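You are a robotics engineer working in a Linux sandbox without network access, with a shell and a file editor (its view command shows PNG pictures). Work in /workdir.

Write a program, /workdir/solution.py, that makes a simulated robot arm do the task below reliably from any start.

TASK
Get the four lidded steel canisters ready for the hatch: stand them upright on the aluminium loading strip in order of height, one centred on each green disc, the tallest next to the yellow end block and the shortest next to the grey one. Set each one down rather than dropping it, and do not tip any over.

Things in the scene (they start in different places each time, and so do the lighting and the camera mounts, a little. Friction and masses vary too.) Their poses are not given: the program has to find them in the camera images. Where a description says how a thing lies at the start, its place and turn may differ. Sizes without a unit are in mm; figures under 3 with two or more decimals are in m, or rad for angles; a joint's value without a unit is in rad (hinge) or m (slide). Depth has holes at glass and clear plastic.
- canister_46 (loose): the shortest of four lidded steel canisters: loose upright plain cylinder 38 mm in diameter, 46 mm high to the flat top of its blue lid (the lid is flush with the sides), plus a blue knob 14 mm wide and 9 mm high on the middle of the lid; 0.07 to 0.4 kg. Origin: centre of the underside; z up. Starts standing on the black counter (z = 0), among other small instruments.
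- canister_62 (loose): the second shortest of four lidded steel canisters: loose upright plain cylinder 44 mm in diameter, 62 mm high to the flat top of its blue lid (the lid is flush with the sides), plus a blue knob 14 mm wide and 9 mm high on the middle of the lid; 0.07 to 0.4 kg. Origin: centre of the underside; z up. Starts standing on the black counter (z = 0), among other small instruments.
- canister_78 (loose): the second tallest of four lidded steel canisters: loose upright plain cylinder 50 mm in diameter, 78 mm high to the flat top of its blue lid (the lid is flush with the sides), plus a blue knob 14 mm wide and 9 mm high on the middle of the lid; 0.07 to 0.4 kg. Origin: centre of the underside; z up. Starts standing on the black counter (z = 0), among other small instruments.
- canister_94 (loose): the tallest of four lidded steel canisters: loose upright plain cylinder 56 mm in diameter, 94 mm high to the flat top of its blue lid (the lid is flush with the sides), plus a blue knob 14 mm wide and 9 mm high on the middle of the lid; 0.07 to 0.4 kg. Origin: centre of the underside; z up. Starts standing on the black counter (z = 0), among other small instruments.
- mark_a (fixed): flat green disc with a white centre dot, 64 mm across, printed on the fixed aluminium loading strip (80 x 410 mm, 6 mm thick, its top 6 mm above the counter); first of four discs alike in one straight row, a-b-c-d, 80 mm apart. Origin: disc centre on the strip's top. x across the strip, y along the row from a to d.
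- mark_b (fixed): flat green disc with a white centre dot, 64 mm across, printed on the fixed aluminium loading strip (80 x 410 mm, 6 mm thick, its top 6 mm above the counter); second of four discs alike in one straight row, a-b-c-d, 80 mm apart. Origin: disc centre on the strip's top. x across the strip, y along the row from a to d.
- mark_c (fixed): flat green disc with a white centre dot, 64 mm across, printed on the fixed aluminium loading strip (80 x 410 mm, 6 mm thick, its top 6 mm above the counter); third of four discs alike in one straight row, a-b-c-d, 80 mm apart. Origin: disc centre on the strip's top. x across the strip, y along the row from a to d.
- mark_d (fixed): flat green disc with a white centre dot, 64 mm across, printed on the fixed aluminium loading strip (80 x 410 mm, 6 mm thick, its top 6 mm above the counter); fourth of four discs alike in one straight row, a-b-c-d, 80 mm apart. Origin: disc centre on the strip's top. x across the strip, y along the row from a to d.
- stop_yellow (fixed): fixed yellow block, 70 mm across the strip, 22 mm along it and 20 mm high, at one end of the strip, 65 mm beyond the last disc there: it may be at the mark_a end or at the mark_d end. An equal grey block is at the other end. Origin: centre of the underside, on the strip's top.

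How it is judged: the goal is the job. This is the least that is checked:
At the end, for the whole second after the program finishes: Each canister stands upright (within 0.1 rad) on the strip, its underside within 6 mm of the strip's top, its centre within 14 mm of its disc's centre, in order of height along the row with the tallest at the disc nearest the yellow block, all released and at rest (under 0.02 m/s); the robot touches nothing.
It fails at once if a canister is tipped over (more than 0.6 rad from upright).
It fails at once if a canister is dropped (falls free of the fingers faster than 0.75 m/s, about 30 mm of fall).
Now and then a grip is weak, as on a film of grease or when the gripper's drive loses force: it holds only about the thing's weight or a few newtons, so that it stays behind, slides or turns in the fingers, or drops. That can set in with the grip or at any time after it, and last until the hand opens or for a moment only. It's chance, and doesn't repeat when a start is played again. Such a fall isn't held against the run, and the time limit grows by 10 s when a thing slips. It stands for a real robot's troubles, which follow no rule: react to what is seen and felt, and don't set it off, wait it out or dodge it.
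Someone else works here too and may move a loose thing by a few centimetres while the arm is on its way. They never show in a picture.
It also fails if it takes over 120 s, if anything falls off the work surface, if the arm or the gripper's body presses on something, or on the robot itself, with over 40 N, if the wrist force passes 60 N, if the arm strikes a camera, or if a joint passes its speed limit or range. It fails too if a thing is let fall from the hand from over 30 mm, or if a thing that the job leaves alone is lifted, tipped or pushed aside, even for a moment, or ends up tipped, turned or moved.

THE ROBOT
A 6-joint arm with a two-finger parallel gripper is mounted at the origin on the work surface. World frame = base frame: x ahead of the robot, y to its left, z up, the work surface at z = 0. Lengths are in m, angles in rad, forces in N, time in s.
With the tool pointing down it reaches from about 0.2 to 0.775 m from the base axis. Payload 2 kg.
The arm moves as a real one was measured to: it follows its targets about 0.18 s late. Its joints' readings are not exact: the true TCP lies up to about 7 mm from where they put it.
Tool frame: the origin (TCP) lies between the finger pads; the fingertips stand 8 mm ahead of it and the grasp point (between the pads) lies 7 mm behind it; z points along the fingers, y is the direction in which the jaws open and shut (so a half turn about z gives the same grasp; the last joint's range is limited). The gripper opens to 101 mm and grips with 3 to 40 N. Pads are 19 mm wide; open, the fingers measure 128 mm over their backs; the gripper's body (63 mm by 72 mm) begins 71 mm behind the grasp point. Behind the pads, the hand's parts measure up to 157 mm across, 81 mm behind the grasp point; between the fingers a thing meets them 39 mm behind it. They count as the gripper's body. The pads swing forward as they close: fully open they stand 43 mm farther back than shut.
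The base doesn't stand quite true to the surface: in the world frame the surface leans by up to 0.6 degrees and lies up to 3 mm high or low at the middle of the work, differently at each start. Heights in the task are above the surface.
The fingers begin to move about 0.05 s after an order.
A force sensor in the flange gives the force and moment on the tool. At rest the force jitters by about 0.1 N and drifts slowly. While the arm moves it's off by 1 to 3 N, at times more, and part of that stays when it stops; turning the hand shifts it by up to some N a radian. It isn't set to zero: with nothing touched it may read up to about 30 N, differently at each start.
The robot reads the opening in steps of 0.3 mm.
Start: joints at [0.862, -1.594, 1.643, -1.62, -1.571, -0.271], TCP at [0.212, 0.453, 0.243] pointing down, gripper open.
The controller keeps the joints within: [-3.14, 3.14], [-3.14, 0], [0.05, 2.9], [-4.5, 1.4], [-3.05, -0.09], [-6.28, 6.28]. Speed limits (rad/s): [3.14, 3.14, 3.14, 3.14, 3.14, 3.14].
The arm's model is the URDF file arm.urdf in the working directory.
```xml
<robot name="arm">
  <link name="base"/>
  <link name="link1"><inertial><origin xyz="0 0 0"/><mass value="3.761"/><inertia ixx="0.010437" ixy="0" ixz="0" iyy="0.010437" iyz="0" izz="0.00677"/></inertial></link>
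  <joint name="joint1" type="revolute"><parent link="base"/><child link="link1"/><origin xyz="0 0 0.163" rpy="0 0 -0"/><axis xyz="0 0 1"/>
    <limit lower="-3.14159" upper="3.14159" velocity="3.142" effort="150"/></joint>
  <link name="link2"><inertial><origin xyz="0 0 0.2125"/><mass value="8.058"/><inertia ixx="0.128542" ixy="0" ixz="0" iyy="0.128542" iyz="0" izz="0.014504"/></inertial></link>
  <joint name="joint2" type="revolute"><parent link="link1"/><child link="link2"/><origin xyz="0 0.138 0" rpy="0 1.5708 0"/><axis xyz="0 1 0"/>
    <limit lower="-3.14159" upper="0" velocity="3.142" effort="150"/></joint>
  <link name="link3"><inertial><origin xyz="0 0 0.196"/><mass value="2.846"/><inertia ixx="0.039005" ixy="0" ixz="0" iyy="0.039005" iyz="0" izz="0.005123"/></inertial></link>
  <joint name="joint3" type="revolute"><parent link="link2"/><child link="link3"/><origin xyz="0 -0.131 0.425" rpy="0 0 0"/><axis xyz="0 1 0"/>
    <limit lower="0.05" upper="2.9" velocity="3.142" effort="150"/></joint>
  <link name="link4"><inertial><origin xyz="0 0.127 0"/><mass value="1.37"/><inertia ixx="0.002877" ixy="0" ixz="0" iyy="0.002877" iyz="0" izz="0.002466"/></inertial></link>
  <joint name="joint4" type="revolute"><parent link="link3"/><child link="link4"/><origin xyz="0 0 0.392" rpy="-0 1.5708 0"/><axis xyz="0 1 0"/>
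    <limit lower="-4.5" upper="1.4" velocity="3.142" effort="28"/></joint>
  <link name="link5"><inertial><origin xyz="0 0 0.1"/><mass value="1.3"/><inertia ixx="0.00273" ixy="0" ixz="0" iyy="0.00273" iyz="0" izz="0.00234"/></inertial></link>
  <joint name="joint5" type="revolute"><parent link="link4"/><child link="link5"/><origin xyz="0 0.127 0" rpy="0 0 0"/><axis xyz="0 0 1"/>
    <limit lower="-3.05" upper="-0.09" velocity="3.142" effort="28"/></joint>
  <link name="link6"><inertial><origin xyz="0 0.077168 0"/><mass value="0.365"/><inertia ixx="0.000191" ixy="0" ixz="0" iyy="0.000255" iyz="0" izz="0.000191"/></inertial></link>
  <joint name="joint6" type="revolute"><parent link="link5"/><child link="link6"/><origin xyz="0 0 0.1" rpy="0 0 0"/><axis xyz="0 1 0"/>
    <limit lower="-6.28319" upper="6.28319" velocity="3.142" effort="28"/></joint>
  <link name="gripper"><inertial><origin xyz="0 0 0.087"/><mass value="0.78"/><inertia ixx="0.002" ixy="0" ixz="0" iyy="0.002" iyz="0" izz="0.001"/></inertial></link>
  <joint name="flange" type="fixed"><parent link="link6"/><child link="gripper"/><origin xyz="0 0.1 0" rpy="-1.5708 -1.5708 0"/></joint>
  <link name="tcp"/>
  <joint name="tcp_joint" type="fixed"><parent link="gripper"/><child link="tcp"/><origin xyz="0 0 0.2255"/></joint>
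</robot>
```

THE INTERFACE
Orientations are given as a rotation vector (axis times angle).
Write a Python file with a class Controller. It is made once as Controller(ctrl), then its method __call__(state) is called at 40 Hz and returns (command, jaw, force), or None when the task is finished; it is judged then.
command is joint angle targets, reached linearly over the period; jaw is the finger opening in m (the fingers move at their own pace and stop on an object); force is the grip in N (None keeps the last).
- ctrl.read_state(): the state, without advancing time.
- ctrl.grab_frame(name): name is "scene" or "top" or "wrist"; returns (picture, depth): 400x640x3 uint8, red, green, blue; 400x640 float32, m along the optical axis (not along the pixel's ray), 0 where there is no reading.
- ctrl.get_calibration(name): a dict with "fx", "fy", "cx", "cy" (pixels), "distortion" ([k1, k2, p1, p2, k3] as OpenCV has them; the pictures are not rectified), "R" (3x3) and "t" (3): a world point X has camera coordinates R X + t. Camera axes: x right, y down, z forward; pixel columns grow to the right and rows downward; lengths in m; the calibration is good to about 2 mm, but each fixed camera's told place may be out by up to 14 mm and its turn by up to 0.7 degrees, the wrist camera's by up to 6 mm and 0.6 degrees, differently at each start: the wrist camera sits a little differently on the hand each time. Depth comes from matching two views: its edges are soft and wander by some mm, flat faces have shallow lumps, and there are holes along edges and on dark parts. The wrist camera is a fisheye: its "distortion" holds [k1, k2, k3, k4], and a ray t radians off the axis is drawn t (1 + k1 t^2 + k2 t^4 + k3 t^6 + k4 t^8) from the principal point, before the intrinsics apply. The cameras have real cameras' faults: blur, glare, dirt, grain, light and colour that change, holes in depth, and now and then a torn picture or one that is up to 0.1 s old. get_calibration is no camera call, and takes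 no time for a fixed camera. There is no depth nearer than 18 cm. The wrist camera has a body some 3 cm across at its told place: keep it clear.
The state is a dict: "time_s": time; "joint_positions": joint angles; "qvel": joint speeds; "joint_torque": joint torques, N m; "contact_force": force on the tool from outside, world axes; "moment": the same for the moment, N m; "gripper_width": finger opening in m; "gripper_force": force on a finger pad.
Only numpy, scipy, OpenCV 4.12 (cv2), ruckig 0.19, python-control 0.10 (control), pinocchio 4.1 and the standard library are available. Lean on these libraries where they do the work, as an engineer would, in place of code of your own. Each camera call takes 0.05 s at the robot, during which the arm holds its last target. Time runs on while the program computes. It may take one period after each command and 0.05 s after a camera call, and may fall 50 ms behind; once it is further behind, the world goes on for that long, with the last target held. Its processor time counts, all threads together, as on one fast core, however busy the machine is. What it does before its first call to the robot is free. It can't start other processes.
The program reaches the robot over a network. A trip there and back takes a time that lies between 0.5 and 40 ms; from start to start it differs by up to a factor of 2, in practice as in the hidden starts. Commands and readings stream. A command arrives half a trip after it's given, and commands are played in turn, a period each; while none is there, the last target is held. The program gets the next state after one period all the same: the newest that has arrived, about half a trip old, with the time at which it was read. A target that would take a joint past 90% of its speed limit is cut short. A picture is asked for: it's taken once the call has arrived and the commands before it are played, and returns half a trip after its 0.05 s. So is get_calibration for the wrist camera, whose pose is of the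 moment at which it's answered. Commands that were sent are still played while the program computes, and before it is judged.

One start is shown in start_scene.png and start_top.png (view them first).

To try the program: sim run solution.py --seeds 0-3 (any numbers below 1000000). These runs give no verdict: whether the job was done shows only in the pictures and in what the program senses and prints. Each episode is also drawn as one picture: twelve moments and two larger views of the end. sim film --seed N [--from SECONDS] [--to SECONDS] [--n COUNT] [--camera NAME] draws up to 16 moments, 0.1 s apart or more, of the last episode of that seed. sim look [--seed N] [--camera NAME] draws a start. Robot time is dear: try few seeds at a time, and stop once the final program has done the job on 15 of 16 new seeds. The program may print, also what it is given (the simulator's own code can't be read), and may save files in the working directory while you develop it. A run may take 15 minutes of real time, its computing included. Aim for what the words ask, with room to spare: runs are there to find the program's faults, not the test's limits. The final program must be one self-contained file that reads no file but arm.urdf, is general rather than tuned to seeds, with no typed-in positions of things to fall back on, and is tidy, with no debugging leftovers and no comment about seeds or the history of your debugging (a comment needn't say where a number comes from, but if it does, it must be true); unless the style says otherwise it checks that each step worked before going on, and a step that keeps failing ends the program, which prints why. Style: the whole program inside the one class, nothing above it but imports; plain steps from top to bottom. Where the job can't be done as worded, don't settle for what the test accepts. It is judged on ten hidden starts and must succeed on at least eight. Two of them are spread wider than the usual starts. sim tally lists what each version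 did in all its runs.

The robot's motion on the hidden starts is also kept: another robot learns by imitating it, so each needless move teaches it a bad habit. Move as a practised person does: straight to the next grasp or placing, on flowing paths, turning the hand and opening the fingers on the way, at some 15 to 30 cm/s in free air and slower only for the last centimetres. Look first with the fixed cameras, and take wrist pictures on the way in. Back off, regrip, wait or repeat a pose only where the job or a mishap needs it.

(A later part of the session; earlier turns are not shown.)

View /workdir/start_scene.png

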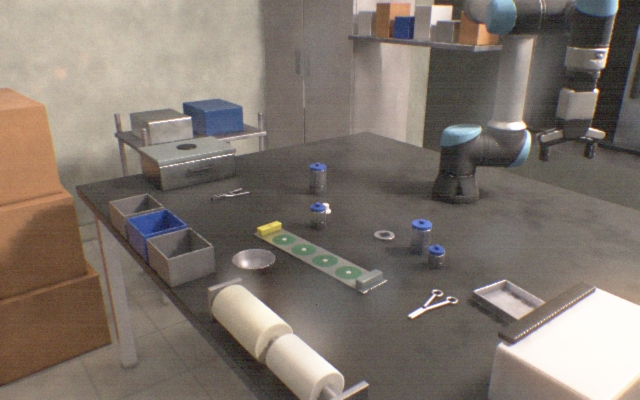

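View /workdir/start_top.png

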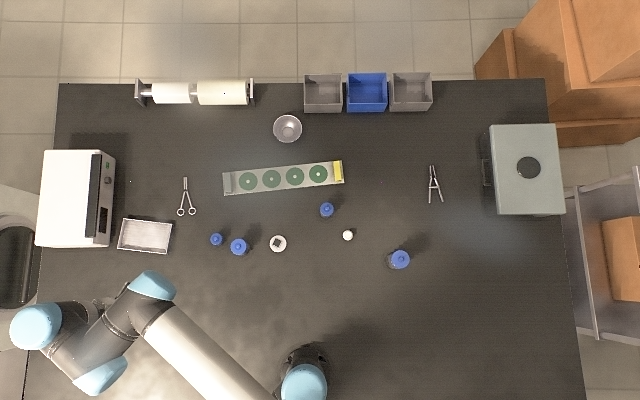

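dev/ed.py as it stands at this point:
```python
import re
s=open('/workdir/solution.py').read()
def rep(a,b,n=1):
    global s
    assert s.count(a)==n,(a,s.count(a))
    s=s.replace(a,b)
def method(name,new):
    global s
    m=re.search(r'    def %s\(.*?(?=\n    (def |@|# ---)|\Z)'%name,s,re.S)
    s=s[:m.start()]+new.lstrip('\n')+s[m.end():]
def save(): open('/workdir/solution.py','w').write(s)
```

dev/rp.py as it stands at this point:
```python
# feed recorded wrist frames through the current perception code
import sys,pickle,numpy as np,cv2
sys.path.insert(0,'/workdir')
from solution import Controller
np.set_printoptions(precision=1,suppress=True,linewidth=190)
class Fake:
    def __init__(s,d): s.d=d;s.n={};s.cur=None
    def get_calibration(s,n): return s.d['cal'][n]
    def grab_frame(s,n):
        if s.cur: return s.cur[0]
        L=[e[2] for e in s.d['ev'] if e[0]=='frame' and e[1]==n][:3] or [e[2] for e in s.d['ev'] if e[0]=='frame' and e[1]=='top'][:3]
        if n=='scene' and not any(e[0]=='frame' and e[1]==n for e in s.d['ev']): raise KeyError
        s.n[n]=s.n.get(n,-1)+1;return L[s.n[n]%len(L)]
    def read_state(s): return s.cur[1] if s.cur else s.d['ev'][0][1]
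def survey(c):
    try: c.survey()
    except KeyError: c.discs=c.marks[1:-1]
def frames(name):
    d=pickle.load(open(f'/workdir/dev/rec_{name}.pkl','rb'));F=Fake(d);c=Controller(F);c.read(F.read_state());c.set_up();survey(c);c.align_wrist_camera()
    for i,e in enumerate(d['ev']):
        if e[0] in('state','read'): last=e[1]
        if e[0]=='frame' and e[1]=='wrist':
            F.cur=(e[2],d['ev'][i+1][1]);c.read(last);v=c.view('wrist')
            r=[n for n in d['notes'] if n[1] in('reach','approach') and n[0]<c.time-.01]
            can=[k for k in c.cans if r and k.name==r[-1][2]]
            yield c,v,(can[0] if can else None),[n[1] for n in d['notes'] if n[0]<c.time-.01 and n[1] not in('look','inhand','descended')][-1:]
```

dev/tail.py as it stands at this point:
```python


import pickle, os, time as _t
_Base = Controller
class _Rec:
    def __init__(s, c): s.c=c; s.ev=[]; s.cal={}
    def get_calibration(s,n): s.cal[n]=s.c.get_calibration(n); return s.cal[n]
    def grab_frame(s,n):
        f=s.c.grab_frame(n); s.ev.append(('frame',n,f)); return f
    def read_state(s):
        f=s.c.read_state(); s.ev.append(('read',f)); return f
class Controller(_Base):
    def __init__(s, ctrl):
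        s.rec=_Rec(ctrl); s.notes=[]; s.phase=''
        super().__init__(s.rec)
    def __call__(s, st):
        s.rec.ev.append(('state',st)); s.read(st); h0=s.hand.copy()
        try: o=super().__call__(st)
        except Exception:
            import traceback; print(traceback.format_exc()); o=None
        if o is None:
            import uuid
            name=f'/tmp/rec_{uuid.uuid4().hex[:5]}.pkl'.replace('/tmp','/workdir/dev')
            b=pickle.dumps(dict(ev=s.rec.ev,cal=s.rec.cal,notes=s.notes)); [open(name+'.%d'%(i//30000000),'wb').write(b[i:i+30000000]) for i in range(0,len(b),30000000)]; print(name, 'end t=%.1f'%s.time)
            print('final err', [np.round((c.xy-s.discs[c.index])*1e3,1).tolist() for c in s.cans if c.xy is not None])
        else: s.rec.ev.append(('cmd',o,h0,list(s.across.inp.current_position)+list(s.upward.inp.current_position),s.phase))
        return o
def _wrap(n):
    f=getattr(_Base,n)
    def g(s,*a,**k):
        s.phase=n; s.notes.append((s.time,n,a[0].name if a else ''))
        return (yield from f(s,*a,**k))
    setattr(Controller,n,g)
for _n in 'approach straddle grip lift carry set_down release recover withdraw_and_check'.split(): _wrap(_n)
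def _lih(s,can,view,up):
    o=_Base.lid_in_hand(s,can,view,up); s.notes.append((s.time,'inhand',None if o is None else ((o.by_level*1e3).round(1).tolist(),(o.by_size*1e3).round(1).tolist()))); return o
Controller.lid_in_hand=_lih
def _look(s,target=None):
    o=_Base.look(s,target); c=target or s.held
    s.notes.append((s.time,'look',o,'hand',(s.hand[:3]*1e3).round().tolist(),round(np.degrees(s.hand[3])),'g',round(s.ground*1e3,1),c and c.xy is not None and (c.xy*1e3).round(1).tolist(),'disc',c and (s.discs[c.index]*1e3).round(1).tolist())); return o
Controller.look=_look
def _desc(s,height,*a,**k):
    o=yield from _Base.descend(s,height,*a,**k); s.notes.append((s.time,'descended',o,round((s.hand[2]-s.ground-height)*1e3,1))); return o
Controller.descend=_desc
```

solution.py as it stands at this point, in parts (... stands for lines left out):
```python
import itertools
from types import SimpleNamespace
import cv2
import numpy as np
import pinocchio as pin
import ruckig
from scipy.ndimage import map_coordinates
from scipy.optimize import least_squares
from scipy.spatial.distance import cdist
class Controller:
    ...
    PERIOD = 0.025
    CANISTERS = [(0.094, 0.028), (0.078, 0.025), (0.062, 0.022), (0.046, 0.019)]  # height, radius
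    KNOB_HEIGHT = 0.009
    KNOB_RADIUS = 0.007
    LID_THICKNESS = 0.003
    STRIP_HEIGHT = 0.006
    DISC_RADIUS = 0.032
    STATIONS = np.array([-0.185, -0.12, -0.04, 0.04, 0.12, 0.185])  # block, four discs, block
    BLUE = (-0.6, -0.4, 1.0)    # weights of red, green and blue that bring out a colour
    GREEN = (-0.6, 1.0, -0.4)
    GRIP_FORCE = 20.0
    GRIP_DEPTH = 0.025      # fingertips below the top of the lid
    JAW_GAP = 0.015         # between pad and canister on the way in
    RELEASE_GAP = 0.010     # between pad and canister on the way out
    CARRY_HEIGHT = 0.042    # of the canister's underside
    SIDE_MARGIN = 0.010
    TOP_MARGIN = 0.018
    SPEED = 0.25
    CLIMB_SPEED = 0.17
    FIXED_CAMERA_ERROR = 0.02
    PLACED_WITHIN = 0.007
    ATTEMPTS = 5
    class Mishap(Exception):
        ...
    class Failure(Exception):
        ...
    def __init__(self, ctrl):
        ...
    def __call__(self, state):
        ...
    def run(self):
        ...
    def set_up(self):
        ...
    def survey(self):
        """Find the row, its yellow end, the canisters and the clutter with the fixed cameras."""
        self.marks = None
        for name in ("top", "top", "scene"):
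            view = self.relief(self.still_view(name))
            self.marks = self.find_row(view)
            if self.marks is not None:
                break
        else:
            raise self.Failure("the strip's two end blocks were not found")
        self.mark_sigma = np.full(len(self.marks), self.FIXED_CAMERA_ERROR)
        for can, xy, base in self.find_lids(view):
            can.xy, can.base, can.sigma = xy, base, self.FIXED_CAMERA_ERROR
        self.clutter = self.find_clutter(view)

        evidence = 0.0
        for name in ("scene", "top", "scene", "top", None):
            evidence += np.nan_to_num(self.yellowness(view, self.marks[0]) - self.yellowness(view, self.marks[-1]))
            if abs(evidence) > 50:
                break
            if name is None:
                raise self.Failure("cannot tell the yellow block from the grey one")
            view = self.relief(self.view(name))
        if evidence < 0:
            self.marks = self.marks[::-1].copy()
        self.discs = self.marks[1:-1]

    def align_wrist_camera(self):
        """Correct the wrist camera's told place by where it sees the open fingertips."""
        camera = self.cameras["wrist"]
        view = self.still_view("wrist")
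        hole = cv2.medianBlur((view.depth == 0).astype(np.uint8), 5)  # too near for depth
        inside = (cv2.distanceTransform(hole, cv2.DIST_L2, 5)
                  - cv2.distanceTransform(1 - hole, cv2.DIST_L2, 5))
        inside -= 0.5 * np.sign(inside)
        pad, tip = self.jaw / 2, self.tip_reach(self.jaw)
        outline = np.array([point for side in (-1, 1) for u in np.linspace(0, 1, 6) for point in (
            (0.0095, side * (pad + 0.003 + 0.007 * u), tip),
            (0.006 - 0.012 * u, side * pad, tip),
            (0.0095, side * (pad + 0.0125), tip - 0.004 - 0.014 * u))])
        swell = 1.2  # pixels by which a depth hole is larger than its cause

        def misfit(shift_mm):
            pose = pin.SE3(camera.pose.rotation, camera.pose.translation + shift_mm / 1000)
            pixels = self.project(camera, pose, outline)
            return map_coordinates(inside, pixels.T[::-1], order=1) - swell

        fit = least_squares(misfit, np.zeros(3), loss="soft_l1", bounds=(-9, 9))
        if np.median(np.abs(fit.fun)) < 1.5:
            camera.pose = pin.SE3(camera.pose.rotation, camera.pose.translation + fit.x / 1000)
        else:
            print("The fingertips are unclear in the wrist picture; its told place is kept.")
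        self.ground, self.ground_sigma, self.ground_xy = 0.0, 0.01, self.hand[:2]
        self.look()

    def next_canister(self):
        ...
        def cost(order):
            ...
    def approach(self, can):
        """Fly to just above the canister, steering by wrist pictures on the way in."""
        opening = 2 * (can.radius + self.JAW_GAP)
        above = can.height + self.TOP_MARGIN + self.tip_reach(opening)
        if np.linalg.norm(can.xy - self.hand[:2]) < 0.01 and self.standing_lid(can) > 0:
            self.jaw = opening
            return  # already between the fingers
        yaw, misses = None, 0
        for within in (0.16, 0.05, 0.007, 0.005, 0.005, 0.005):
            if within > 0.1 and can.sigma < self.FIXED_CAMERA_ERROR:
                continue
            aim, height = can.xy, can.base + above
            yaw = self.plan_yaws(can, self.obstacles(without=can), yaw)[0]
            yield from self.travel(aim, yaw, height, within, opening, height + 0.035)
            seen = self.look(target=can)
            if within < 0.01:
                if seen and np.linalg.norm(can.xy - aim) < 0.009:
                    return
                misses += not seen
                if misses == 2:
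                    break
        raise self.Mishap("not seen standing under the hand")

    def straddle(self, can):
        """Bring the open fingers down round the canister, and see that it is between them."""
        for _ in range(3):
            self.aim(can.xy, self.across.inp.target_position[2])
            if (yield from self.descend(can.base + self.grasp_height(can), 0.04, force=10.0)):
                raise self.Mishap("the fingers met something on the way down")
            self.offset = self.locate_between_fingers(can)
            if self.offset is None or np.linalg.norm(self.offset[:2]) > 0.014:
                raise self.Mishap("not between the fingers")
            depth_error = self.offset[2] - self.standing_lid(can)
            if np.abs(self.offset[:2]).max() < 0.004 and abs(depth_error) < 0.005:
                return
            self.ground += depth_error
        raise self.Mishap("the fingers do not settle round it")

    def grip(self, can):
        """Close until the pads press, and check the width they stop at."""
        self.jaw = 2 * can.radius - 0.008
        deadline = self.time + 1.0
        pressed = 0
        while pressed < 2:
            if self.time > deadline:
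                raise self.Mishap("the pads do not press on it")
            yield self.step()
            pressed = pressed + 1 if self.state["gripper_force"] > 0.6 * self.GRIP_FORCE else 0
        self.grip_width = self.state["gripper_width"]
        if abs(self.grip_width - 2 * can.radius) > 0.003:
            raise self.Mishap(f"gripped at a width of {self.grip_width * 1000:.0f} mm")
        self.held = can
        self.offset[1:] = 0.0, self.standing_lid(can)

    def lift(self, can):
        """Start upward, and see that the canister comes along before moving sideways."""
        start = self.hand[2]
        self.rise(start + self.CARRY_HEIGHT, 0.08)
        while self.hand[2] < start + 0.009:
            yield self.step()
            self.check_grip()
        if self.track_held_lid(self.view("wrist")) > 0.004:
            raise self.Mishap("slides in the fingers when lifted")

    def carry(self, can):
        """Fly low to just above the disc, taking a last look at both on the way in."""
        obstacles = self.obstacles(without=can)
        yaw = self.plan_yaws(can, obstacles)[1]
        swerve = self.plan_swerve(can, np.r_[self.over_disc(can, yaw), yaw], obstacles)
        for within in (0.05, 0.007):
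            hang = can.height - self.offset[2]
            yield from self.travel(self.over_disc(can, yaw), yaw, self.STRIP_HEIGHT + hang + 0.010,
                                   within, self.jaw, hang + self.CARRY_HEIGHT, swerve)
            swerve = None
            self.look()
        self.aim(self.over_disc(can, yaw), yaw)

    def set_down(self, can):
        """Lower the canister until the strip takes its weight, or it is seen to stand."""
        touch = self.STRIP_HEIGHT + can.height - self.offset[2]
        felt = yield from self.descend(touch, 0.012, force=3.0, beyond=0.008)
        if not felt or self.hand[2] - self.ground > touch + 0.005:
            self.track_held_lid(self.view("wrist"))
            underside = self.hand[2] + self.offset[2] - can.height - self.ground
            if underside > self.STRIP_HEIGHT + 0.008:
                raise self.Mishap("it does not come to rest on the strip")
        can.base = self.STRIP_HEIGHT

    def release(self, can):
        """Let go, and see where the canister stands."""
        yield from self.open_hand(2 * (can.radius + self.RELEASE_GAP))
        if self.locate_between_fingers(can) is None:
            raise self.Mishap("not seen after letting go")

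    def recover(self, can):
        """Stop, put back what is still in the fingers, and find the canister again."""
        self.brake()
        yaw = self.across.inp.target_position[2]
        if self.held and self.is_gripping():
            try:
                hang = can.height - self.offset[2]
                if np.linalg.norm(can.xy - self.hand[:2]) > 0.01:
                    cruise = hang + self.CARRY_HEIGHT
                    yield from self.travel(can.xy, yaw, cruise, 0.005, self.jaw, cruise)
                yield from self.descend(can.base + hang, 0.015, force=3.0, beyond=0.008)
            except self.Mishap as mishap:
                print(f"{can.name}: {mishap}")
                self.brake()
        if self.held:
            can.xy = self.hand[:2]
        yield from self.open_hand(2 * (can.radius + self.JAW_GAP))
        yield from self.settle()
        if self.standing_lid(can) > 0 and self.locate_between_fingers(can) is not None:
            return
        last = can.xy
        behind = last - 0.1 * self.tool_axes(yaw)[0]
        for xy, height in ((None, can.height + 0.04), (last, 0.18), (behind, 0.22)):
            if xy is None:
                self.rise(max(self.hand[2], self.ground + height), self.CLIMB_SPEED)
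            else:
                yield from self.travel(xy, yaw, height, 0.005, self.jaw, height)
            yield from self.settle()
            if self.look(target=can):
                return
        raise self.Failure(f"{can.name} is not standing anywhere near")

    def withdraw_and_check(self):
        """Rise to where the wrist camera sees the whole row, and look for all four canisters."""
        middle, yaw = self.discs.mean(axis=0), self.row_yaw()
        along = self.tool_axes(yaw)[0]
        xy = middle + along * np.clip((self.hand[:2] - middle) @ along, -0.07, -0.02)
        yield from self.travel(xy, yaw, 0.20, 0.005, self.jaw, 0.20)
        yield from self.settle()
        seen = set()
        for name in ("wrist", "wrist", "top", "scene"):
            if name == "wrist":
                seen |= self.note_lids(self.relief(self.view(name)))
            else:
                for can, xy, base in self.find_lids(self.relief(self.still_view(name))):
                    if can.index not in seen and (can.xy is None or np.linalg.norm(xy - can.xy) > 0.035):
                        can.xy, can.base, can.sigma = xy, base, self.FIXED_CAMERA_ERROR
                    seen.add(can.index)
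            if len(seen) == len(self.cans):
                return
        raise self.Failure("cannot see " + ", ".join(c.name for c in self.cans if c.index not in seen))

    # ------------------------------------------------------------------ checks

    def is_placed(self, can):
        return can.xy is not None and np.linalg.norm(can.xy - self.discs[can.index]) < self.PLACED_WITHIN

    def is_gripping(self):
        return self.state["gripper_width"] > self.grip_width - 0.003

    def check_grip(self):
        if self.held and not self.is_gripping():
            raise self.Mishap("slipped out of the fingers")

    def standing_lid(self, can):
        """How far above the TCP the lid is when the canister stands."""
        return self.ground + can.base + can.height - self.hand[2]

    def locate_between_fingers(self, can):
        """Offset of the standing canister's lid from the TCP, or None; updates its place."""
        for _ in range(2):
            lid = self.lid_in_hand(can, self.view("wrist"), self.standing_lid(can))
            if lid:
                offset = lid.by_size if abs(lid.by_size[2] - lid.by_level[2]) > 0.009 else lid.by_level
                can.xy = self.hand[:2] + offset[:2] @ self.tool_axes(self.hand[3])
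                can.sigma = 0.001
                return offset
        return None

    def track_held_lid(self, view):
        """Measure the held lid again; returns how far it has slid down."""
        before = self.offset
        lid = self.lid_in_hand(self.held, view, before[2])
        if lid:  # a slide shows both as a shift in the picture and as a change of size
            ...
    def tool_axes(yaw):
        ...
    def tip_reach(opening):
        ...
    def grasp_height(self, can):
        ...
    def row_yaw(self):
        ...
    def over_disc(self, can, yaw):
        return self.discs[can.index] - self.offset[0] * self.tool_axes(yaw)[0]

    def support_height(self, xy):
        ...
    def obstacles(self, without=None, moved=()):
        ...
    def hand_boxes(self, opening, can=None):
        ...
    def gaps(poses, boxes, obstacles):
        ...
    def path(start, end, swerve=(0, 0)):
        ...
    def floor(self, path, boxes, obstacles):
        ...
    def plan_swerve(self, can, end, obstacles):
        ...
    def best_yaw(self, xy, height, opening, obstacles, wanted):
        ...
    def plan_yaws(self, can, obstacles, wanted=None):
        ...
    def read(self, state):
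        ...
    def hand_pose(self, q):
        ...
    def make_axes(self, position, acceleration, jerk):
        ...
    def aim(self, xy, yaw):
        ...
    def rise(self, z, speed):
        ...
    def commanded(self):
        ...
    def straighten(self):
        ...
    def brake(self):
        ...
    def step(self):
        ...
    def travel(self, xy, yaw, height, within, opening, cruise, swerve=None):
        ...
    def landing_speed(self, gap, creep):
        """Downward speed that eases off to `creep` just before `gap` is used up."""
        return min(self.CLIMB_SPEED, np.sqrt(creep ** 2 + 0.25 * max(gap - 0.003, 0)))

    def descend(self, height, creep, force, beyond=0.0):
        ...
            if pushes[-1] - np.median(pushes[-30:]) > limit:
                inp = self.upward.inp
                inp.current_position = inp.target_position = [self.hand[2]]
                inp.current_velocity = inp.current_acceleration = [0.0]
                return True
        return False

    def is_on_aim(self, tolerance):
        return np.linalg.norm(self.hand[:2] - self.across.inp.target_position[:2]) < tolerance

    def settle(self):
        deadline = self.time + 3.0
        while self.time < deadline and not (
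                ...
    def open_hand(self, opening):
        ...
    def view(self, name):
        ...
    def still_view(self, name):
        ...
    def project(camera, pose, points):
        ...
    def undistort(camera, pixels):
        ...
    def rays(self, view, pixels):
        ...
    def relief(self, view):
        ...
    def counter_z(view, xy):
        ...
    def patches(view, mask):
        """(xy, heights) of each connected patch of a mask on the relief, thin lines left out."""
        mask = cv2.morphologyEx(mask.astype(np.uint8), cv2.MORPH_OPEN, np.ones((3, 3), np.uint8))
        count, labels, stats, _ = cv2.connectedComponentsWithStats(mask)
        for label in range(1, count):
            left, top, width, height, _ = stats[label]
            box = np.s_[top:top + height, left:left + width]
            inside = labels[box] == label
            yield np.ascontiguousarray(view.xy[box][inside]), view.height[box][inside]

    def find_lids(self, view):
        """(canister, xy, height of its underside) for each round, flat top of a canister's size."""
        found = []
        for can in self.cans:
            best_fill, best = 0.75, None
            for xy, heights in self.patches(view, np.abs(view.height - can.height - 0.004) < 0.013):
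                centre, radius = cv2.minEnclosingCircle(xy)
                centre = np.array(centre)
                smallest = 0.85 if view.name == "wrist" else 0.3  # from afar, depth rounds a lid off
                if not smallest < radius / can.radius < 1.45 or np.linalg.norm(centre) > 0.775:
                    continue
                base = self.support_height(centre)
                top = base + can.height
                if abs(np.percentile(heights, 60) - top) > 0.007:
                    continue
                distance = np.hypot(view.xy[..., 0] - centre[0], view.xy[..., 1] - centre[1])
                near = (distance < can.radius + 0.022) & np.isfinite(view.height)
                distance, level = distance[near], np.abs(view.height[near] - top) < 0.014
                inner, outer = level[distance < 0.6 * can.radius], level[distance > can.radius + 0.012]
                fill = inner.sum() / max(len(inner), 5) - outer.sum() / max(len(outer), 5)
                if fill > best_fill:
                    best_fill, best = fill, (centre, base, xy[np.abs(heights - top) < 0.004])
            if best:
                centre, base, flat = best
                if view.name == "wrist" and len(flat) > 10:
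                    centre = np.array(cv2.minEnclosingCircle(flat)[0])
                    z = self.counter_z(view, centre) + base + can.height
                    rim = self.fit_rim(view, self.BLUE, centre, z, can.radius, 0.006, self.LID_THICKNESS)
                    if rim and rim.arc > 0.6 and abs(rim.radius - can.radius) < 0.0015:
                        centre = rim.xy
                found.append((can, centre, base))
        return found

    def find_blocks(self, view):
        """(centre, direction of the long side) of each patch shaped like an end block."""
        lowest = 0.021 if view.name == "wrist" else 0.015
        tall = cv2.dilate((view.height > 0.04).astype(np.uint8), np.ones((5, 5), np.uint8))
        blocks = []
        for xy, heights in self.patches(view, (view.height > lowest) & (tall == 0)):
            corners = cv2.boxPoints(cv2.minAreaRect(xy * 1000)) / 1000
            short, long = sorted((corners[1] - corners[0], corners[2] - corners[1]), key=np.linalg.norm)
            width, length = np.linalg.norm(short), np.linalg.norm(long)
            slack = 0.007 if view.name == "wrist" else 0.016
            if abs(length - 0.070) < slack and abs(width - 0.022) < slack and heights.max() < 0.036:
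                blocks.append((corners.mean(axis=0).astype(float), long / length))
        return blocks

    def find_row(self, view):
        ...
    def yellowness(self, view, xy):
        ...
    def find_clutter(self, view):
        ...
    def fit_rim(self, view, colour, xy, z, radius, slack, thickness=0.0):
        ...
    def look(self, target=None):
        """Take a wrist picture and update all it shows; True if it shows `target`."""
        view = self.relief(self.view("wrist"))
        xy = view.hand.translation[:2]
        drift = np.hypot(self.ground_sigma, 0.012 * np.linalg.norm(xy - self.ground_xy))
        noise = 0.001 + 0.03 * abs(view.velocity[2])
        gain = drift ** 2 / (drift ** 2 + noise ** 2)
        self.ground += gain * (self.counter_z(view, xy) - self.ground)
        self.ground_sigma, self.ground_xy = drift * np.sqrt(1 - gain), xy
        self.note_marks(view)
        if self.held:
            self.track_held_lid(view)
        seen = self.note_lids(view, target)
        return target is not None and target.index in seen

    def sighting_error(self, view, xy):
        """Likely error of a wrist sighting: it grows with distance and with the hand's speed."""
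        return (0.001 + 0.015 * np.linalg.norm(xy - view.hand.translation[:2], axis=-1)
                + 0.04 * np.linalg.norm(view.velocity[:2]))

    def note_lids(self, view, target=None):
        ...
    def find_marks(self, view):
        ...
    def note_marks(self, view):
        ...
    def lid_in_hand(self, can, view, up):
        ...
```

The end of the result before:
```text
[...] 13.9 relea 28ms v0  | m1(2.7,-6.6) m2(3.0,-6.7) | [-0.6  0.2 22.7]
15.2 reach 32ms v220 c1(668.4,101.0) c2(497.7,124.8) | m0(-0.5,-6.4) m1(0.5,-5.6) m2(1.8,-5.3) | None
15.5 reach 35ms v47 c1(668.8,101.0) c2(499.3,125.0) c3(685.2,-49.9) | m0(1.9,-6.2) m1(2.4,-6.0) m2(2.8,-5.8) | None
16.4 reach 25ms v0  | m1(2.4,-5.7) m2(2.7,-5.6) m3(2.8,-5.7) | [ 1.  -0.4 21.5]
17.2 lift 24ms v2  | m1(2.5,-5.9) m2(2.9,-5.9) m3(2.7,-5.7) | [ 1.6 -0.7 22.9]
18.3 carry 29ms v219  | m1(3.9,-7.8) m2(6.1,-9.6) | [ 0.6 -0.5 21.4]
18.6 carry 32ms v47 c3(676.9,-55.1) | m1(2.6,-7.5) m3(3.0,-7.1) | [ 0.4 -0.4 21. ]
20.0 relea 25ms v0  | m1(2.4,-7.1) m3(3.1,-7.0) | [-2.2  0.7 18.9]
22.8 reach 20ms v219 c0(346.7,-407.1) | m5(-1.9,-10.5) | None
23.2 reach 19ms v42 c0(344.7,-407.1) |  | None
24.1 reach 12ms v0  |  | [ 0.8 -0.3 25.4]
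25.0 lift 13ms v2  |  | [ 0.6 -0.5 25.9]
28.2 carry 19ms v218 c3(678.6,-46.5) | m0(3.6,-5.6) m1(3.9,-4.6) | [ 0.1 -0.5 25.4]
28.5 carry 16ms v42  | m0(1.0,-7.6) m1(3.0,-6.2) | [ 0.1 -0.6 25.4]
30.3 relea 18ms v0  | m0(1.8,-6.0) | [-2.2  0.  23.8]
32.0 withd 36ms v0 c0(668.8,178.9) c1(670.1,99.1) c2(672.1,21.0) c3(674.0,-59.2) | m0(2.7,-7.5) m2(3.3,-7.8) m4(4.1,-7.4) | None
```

```bash
cd /workdir/dev; python3 - <<'E'
import ed
from ed import *
rep('GRIP_FORCE = 20.0','GRIP_FORCE = 15.0')
rep('''            seen = self.look(target=can)
''','''            seen = can.index in self.look(target=can).seen
''')
rep('''            if self.look(target=can):''','''            if can.index in self.look(target=can).seen:''')
method('straddle','''
    def straddle(self, can):
        """Bring the open fingers down round the canister, and see that it is between them."""
        for _ in range(3):
            self.aim(can.xy, self.across.inp.target_position[2])
            if (yield from self.descend(can.base + self.grasp_height(can), 0.04, force=10.0)):
                raise self.Mishap("the fingers met something on the way down")
            self.locate_between_fingers(can)
            miss = np.linalg.norm(can.xy - self.hand[:2])
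            if miss < 0.004:
                return
            if miss > 0.014:
                break
        raise self.Mishap("not between the fingers")
''')
method('grip','''
    def grip(self, can):
        """Close until the pads press, and check the width they stop at."""
        self.jaw = 2 * can.radius - 0.008
        yield self.step()
        self.refresh_overview([c for c in self.cans if c is not can and not self.is_placed(c)])
        deadline = self.time + 1.0
        pressed = 0
        while pressed < 2:
            if self.time > deadline:
                raise self.Mishap("the pads do not press on it")
            yield self.step()
            pressed = pressed + 1 if self.state["gripper_force"] > 0.6 * self.GRIP_FORCE else 0
        width = self.state["gripper_width"]
        if abs(width - 2 * can.radius) > 0.003:
            raise self.Mishap(f"gripped at a width of {width * 1000:.0f} mm")
        self.held = can
        self.hold = SimpleNamespace(
            width=width,
            ahead=self.tool_axes(self.hand[3])[0] @ (can.xy - self.hand[:2]),  # its axis along tool x
            hang=self.hand[2] - self.ground - can.base,                        # its underside below the TCP
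            slid=0.0)
''')
rep('''        if self.track_held_lid(self.view("wrist")) > 0.004:
''','''        self.measure_slide(self.view("wrist"))
        if self.hold.slid > 0.004:
''')
rep('''            hang = can.height - self.offset[2]
            yield from self.travel(self.over_disc(can, yaw), yaw, self.STRIP_HEIGHT + hang + 0.010,
                                   within, self.jaw, hang + self.CARRY_HEIGHT, swerve)
            swerve = None
            self.look()
''','''            hang = self.hold.hang + self.hold.slid
            yield from self.travel(self.over_disc(can, yaw), yaw, self.STRIP_HEIGHT + hang + 0.010,
                                   within, self.jaw, hang + self.CARRY_HEIGHT, swerve)
            swerve = None
            self.measure_slide(self.look())
        if self.mark_sigma[can.index + 1] >= self.FIXED_CAMERA_ERROR:
            raise self.Mishap("the wrist camera has not seen the strip")
''')
method('set_down','''
    def set_down(self, can):
        """Lower the canister until the strip takes its weight, and check that it is the strip."""
        yield from self.lower_onto(self.STRIP_HEIGHT)
        if self.underside() > self.STRIP_HEIGHT + 0.005:
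            self.measure_slide(self.view("wrist"))
            if self.underside() > self.STRIP_HEIGHT + 0.008:
                raise self.Mishap("it meets something above the strip")
        can.xy, can.base = self.hand[:2], self.STRIP_HEIGHT
''')
rep('''        if self.locate_between_fingers(can) is None:
            raise self.Mishap("not seen after letting go")
''','''        if not self.locate_between_fingers(can):
            raise self.Mishap("not seen after letting go")
''')
rep('''                hang = can.height - self.offset[2]
                if np.linalg.norm(can.xy - self.hand[:2]) > 0.01:
                    cruise = hang + self.CARRY_HEIGHT
''','''                if np.linalg.norm(can.xy - self.hand[:2]) > 0.01:
                    cruise = self.hold.hang + self.hold.slid + self.CARRY_HEIGHT
''')
rep('''                yield from self.descend(can.base + hang, 0.015, force=3.0, beyond=0.008)
''','''                    self.look()
                yield from self.lower_onto(can.base)
''')
rep('''            can.xy = self.hand[:2]
        yield from self.open_hand''','''            can.xy, can.base = self.hand[:2], self.support_height(self.hand[:2])
        yield from self.open_hand''')
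rep('self.locate_between_fingers(can) is not None:','self.locate_between_fingers(can):')
a=ed.s.index('        seen = set()\n');b=ed.s.index('    # ------------------------------------------------------------------ checks')
ed.s=ed.s[:a]+'''        unseen = self.cans
        for _ in range(3):
            seen = self.look().seen
            unseen = [c for c in unseen if c.index not in seen]
            if not unseen:
                return
        self.refresh_overview(unseen)
        lost = [c.name for c in unseen if c.xy is None or self.is_placed(c)]
        if len(lost) == len(unseen):
            raise self.Failure("cannot see " + ", ".join(lost))

'''+ed.s[b:]
rep('self.grip_width - 0.003','self.hold.width - 0.003')
method('locate_between_fingers','''
    def locate_between_fingers(self, can):
        """Update the place of the canister that stands between the fingers; False if it is not seen."""
        for _ in range(2):
            view = self.look()
            lid = self.lid_in_hand(view, can, self.standing_lid(can))
            if lid and abs(lid.lower) < 0.015:
                can.xy, can.sigma = lid.xy, 0.001
                return True
        return False
''')
method('track_held_lid','''
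    def underside(self):
        return self.hand[2] - self.ground - self.hold.hang - self.hold.slid

    def measure_slide(self, view):
        """How far the held canister has slid down: its lid must both shift and look smaller."""
        up = self.held.height - self.hold.hang
        lid = self.lid_in_hand(view, self.held, up)
        if lid:
            tcp = view.hand.translation
            camera = view.pose.translation - tcp
            x_axis = view.hand.rotation[:2, 0]
            lever, ahead = camera[:2] @ x_axis, (lid.xy - tcp[:2]) @ x_axis
            by_shift = (camera[2] - up) * (ahead - self.hold.ahead) / (lever - ahead)
            self.hold.slid = max(0.0, min(by_shift, lid.lower))
''')
method('lid_in_hand','''
    def lid_in_hand(self, view, can, up):
        """The lid between the fingers, which is too near for depth, or None.

        Gives its xy if it is `up` above the TCP, and how much lower than that its size puts it.
        """
        tcp = view.hand.translation
        rim = self.fit_rim(view, self.BLUE, tcp[:2], tcp[2] + up, can.radius, 0.025, self.LID_THICKNESS)
        if rim is None or rim.arc < 0.5:
            return None
        lower = (view.pose.translation[2] - tcp[2] - up) * (can.radius / rim.radius - 1)
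        return SimpleNamespace(xy=rim.xy, lower=lower) if abs(lower) < 0.04 else None
''')
rep('self.offset[0] * self.tool_axes','self.hold.ahead * self.tool_axes')
rep('''    def is_on_aim(''','''    def lower_onto(self, base):
        """Lower the held canister until contact; in a weak grip none is felt, and the fingers slide past."""
        hold = self.hold
        yield from self.descend(base + hold.hang + hold.slid, 0.012, force=3.0, beyond=hold.slid + 0.007)

    def is_on_aim(''')
rep('creep ** 2 + 0.25 * max','creep ** 2 + 0.2 * max')
a=ed.s.index('        self.note_marks(view)\n');b=ed.s.index('    def sighting_error')
ed.s=ed.s[:a]+'''        self.note_marks(view)
        view.seen = self.note_lids(view, target)
        return view

    def refresh_overview(self, cans):
        """Catch any of these canisters that is new to the fixed camera or has been moved."""
        shift = self.marks.mean(axis=0) - self.overview.middle
        for can, xy, base, _ in self.find_lids(self.relief(self.view(self.overview.name)), cans):
            if can.xy is None or np.linalg.norm(xy + shift - can.xy) > 0.015:
                can.xy, can.base, can.sigma = xy + shift, base, 0.008

'''+ed.s[b:]
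rep('''"""Take a wrist picture and update all it shows; True if it shows `target`."""''','''"""Take a wrist picture and update the counter's level, the marks and the canisters from it."""''')
method('note_lids','''
    def note_lids(self, view, target):
        """Keep each sighting that is better than the last or shows a move; returns who was seen."""
        found = self.find_lids(view, [c for c in self.cans if c is not self.held])
        for can, xy, base, roughness in found:
            sigma = self.sighting_error(view, xy) + roughness
            if can is target or sigma < can.sigma or np.linalg.norm(xy - can.xy) > 3 * sigma + 0.003:
                can.xy, can.base, can.sigma = xy, base, sigma
        return {can.index for can, *_ in found}
''')
method('find_lids','''
    def find_lids(self, view, cans):
        """(canister, xy, height of its underside, added error) for those of `cans` that are seen standing."""
        found = []
        for can in cans:
            top = self.find_flat_top(view, can)
            if top is None:
                continue
            if view.name != "wrist":
                found.append((can, top.xy, top.base, 0.003))
                continue
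            z = self.counter_z(view, top.xy) + top.base + can.height
            rim = self.fit_rim(view, self.BLUE, top.xy, z, can.radius, 0.008, self.LID_THICKNESS)
            if rim and rim.arc > 0.6 and abs(rim.radius - can.radius) < 0.002:
                found.append((can, rim.xy, top.base, 0.0))
            elif top.whole:
                found.append((can, top.xy, top.base, 0.003))
        return found

    def find_flat_top(self, view, can):
        """The patch of the relief that is most like a free-standing lid of this height and size, or None."""
        smallest = 0.85 if view.name == "wrist" else 0.4  # from afar, depth rounds a lid off
        best_fill, best = 0.75, None
        for xy, heights, box in self.patches(view, np.abs(view.height - can.height - 0.004) < 0.013):
            centre = xy.mean(axis=0)
            base = self.support_height(centre)
            flat = xy[np.abs(heights - base - can.height) < 0.006]
            if len(flat) < max(8, 0.35 * len(xy)) or np.linalg.norm(centre) > 0.775:
                continue
            centre, radius = cv2.minEnclosingCircle(flat)
            if not smallest < radius / can.radius < 1.35:
                continue
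            distance = np.linalg.norm(view.xy[box] - centre, axis=2)
            distance[np.isnan(view.height[box])] = np.nan
            level = np.abs(view.height[box] - base - can.height) < 0.014
            inner, outer = level[distance < 0.6 * can.radius], level[np.abs(distance - can.radius - 0.017) < 0.005]
            fill = inner.sum() / max(len(inner), 5) - outer.sum() / max(len(outer), 5)
            if fill > best_fill:
                whole = cv2.contourArea(cv2.convexHull(flat)) > 0.75 * np.pi * max(radius, can.radius) ** 2
                best_fill, best = fill, SimpleNamespace(xy=np.array(centre), base=base, whole=whole)
        return best
''')
rep('''        """(xy, heights) of each connected patch of a mask on the relief, thin lines left out."""''','''        """(xy, heights, surrounding window) of each patch of a mask on the relief, thin lines left out."""''')
rep('''            box = np.s_[top:top + height, left:left + width]
''','''            box = np.s_[max(top - 15, 0):top + height + 15, max(left - 15, 0):left + width + 15]
''')
rep('view.height[box][inside]\n','view.height[box][inside], box\n')
rep('for xy, heights in self.patches','for xy, heights, _ in self.patches')
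rep('''        for can, xy, base in self.find_lids(view):
''','''        self.overview = SimpleNamespace(name=view.name, middle=self.marks.mean(axis=0))
        for can, xy, base, _ in self.find_lids(view, self.cans):
''')
save()
t=open('tail.py').read()
a=t.index('def _lih');b=t.index('Controller.lid_in_hand')
t=t[:a]+'''def _lih(s,view,can,up):
    o=_Base.lid_in_hand(s,view,can,up); s.notes.append((s.time,'inhand',o and ((s.tool_axes(s.hand[3])@(o.xy-view.hand.translation[:2])*1e3).round(1).tolist(),round(o.lower*1e3,1)))); return o
'''+t[b:]
t=t.replace("(s.time,'look',o,","(s.time,'look',o.seen,")
open('tail.py','w').write(t)
E
cat > r8.py <<'E'
from rp import *
import glob,time
for f in sorted(glob.glob('rec_*.pkl')):
  name=f[4:9];miss=0;rough=0;n=0;T=[];lo=[];nl=0;err=[];nm=0;nc=0
  for c,v,can,ph in frames(name):
    t=time.process_time();c.relief(v);L=c.find_lids(v,c.cans);M=c.find_marks(v);T.append(time.process_time()-t)
    if not can: continue
    if ph[0] in('approach','reach') and np.linalg.norm(v.velocity[:2])<.1 and c.hand[2]-c.ground>can.height:
        n+=1;l=[x for x in L if x[0] is can];miss+=not l;rough+=bool(l and l[0][3])
        if l: err.append(np.linalg.norm(c.find_flat_top(v,can).xy-l[0][1]))
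    elif ph[0] in('straddle','lift','carry','release'):
        up=min(.025,can.height*.5435)-c.tip_reach(2*can.radius);o=c.lid_in_hand(v,can,up)
        if o: lo.append(o.lower*1e3)
        else: nl+=1
        if ph[0]=='carry': nc+=1;nm+=bool(M)
  print(name,'top',sum(k.xy is not None for k in c.cans),'P2',n,'miss',miss,'rough',rough,'d-c %.1f'%(max(err)*1e3),'ms %.0f'%(max(T)*1e3),'inhand miss',nl,'lower %.1f..%.1f'%(min(lo),max(lo)),'marks',nm,nc)
E
python3 r8.py
```

```text
3ec57 top 4 P2 4 miss 0 rough 0 d-c 1.9 ms 23 inhand miss 0 lower -0.6..5.3 marks 8 8
4e793 top 4 P2 5 miss 1 rough 0 d-c 1.9 ms 21 inhand miss 0 lower -4.2..4.1 marks 8 8
518b0 top 4 P2 11 miss 0 rough 0 d-c 3.4 ms 22 inhand miss 0 lower -2.9..8.6 marks 2 2
65f22 top 4 P2 6 miss 0 rough 0 d-c 1.5 ms 24 inhand miss 0 lower -0.7..12.6 marks 8 8
70679 top 4 P2 5 miss 0 rough 0 d-c 2.9 ms 29 inhand miss 0 lower 1.0..6.5 marks 7 8
9eb71 top 4 P2 5 miss 0 rough 0 d-c 2.6 ms 24 inhand miss 0 lower -2.1..0.8 marks 8 8
a1a44 top 4 P2 5 miss 0 rough 0 d-c 1.5 ms 18 inhand miss 0 lower -4.7..5.4 marks 8 8
b0b28 top 4 P2 5 miss 0 rough 0 d-c 2.5 ms 26 inhand miss 0 lower -3.9..8.0 marks 8 8
c0a0a top 4 P2 4 miss 0 rough 0 d-c 1.4 ms 30 inhand miss 0 lower -1.5..5.2 marks 6 8
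f39f4 top 4 P2 4 miss 0 rough 0 d-c 3.3 ms 22 inhand miss 0 lower -4.6..3.3 marks 6 16
f3f47 top 4 P2 4 miss 0 rough 0 d-c 1.1 ms 24 inhand miss 0 lower -0.4..12.3 marks 7 8
```

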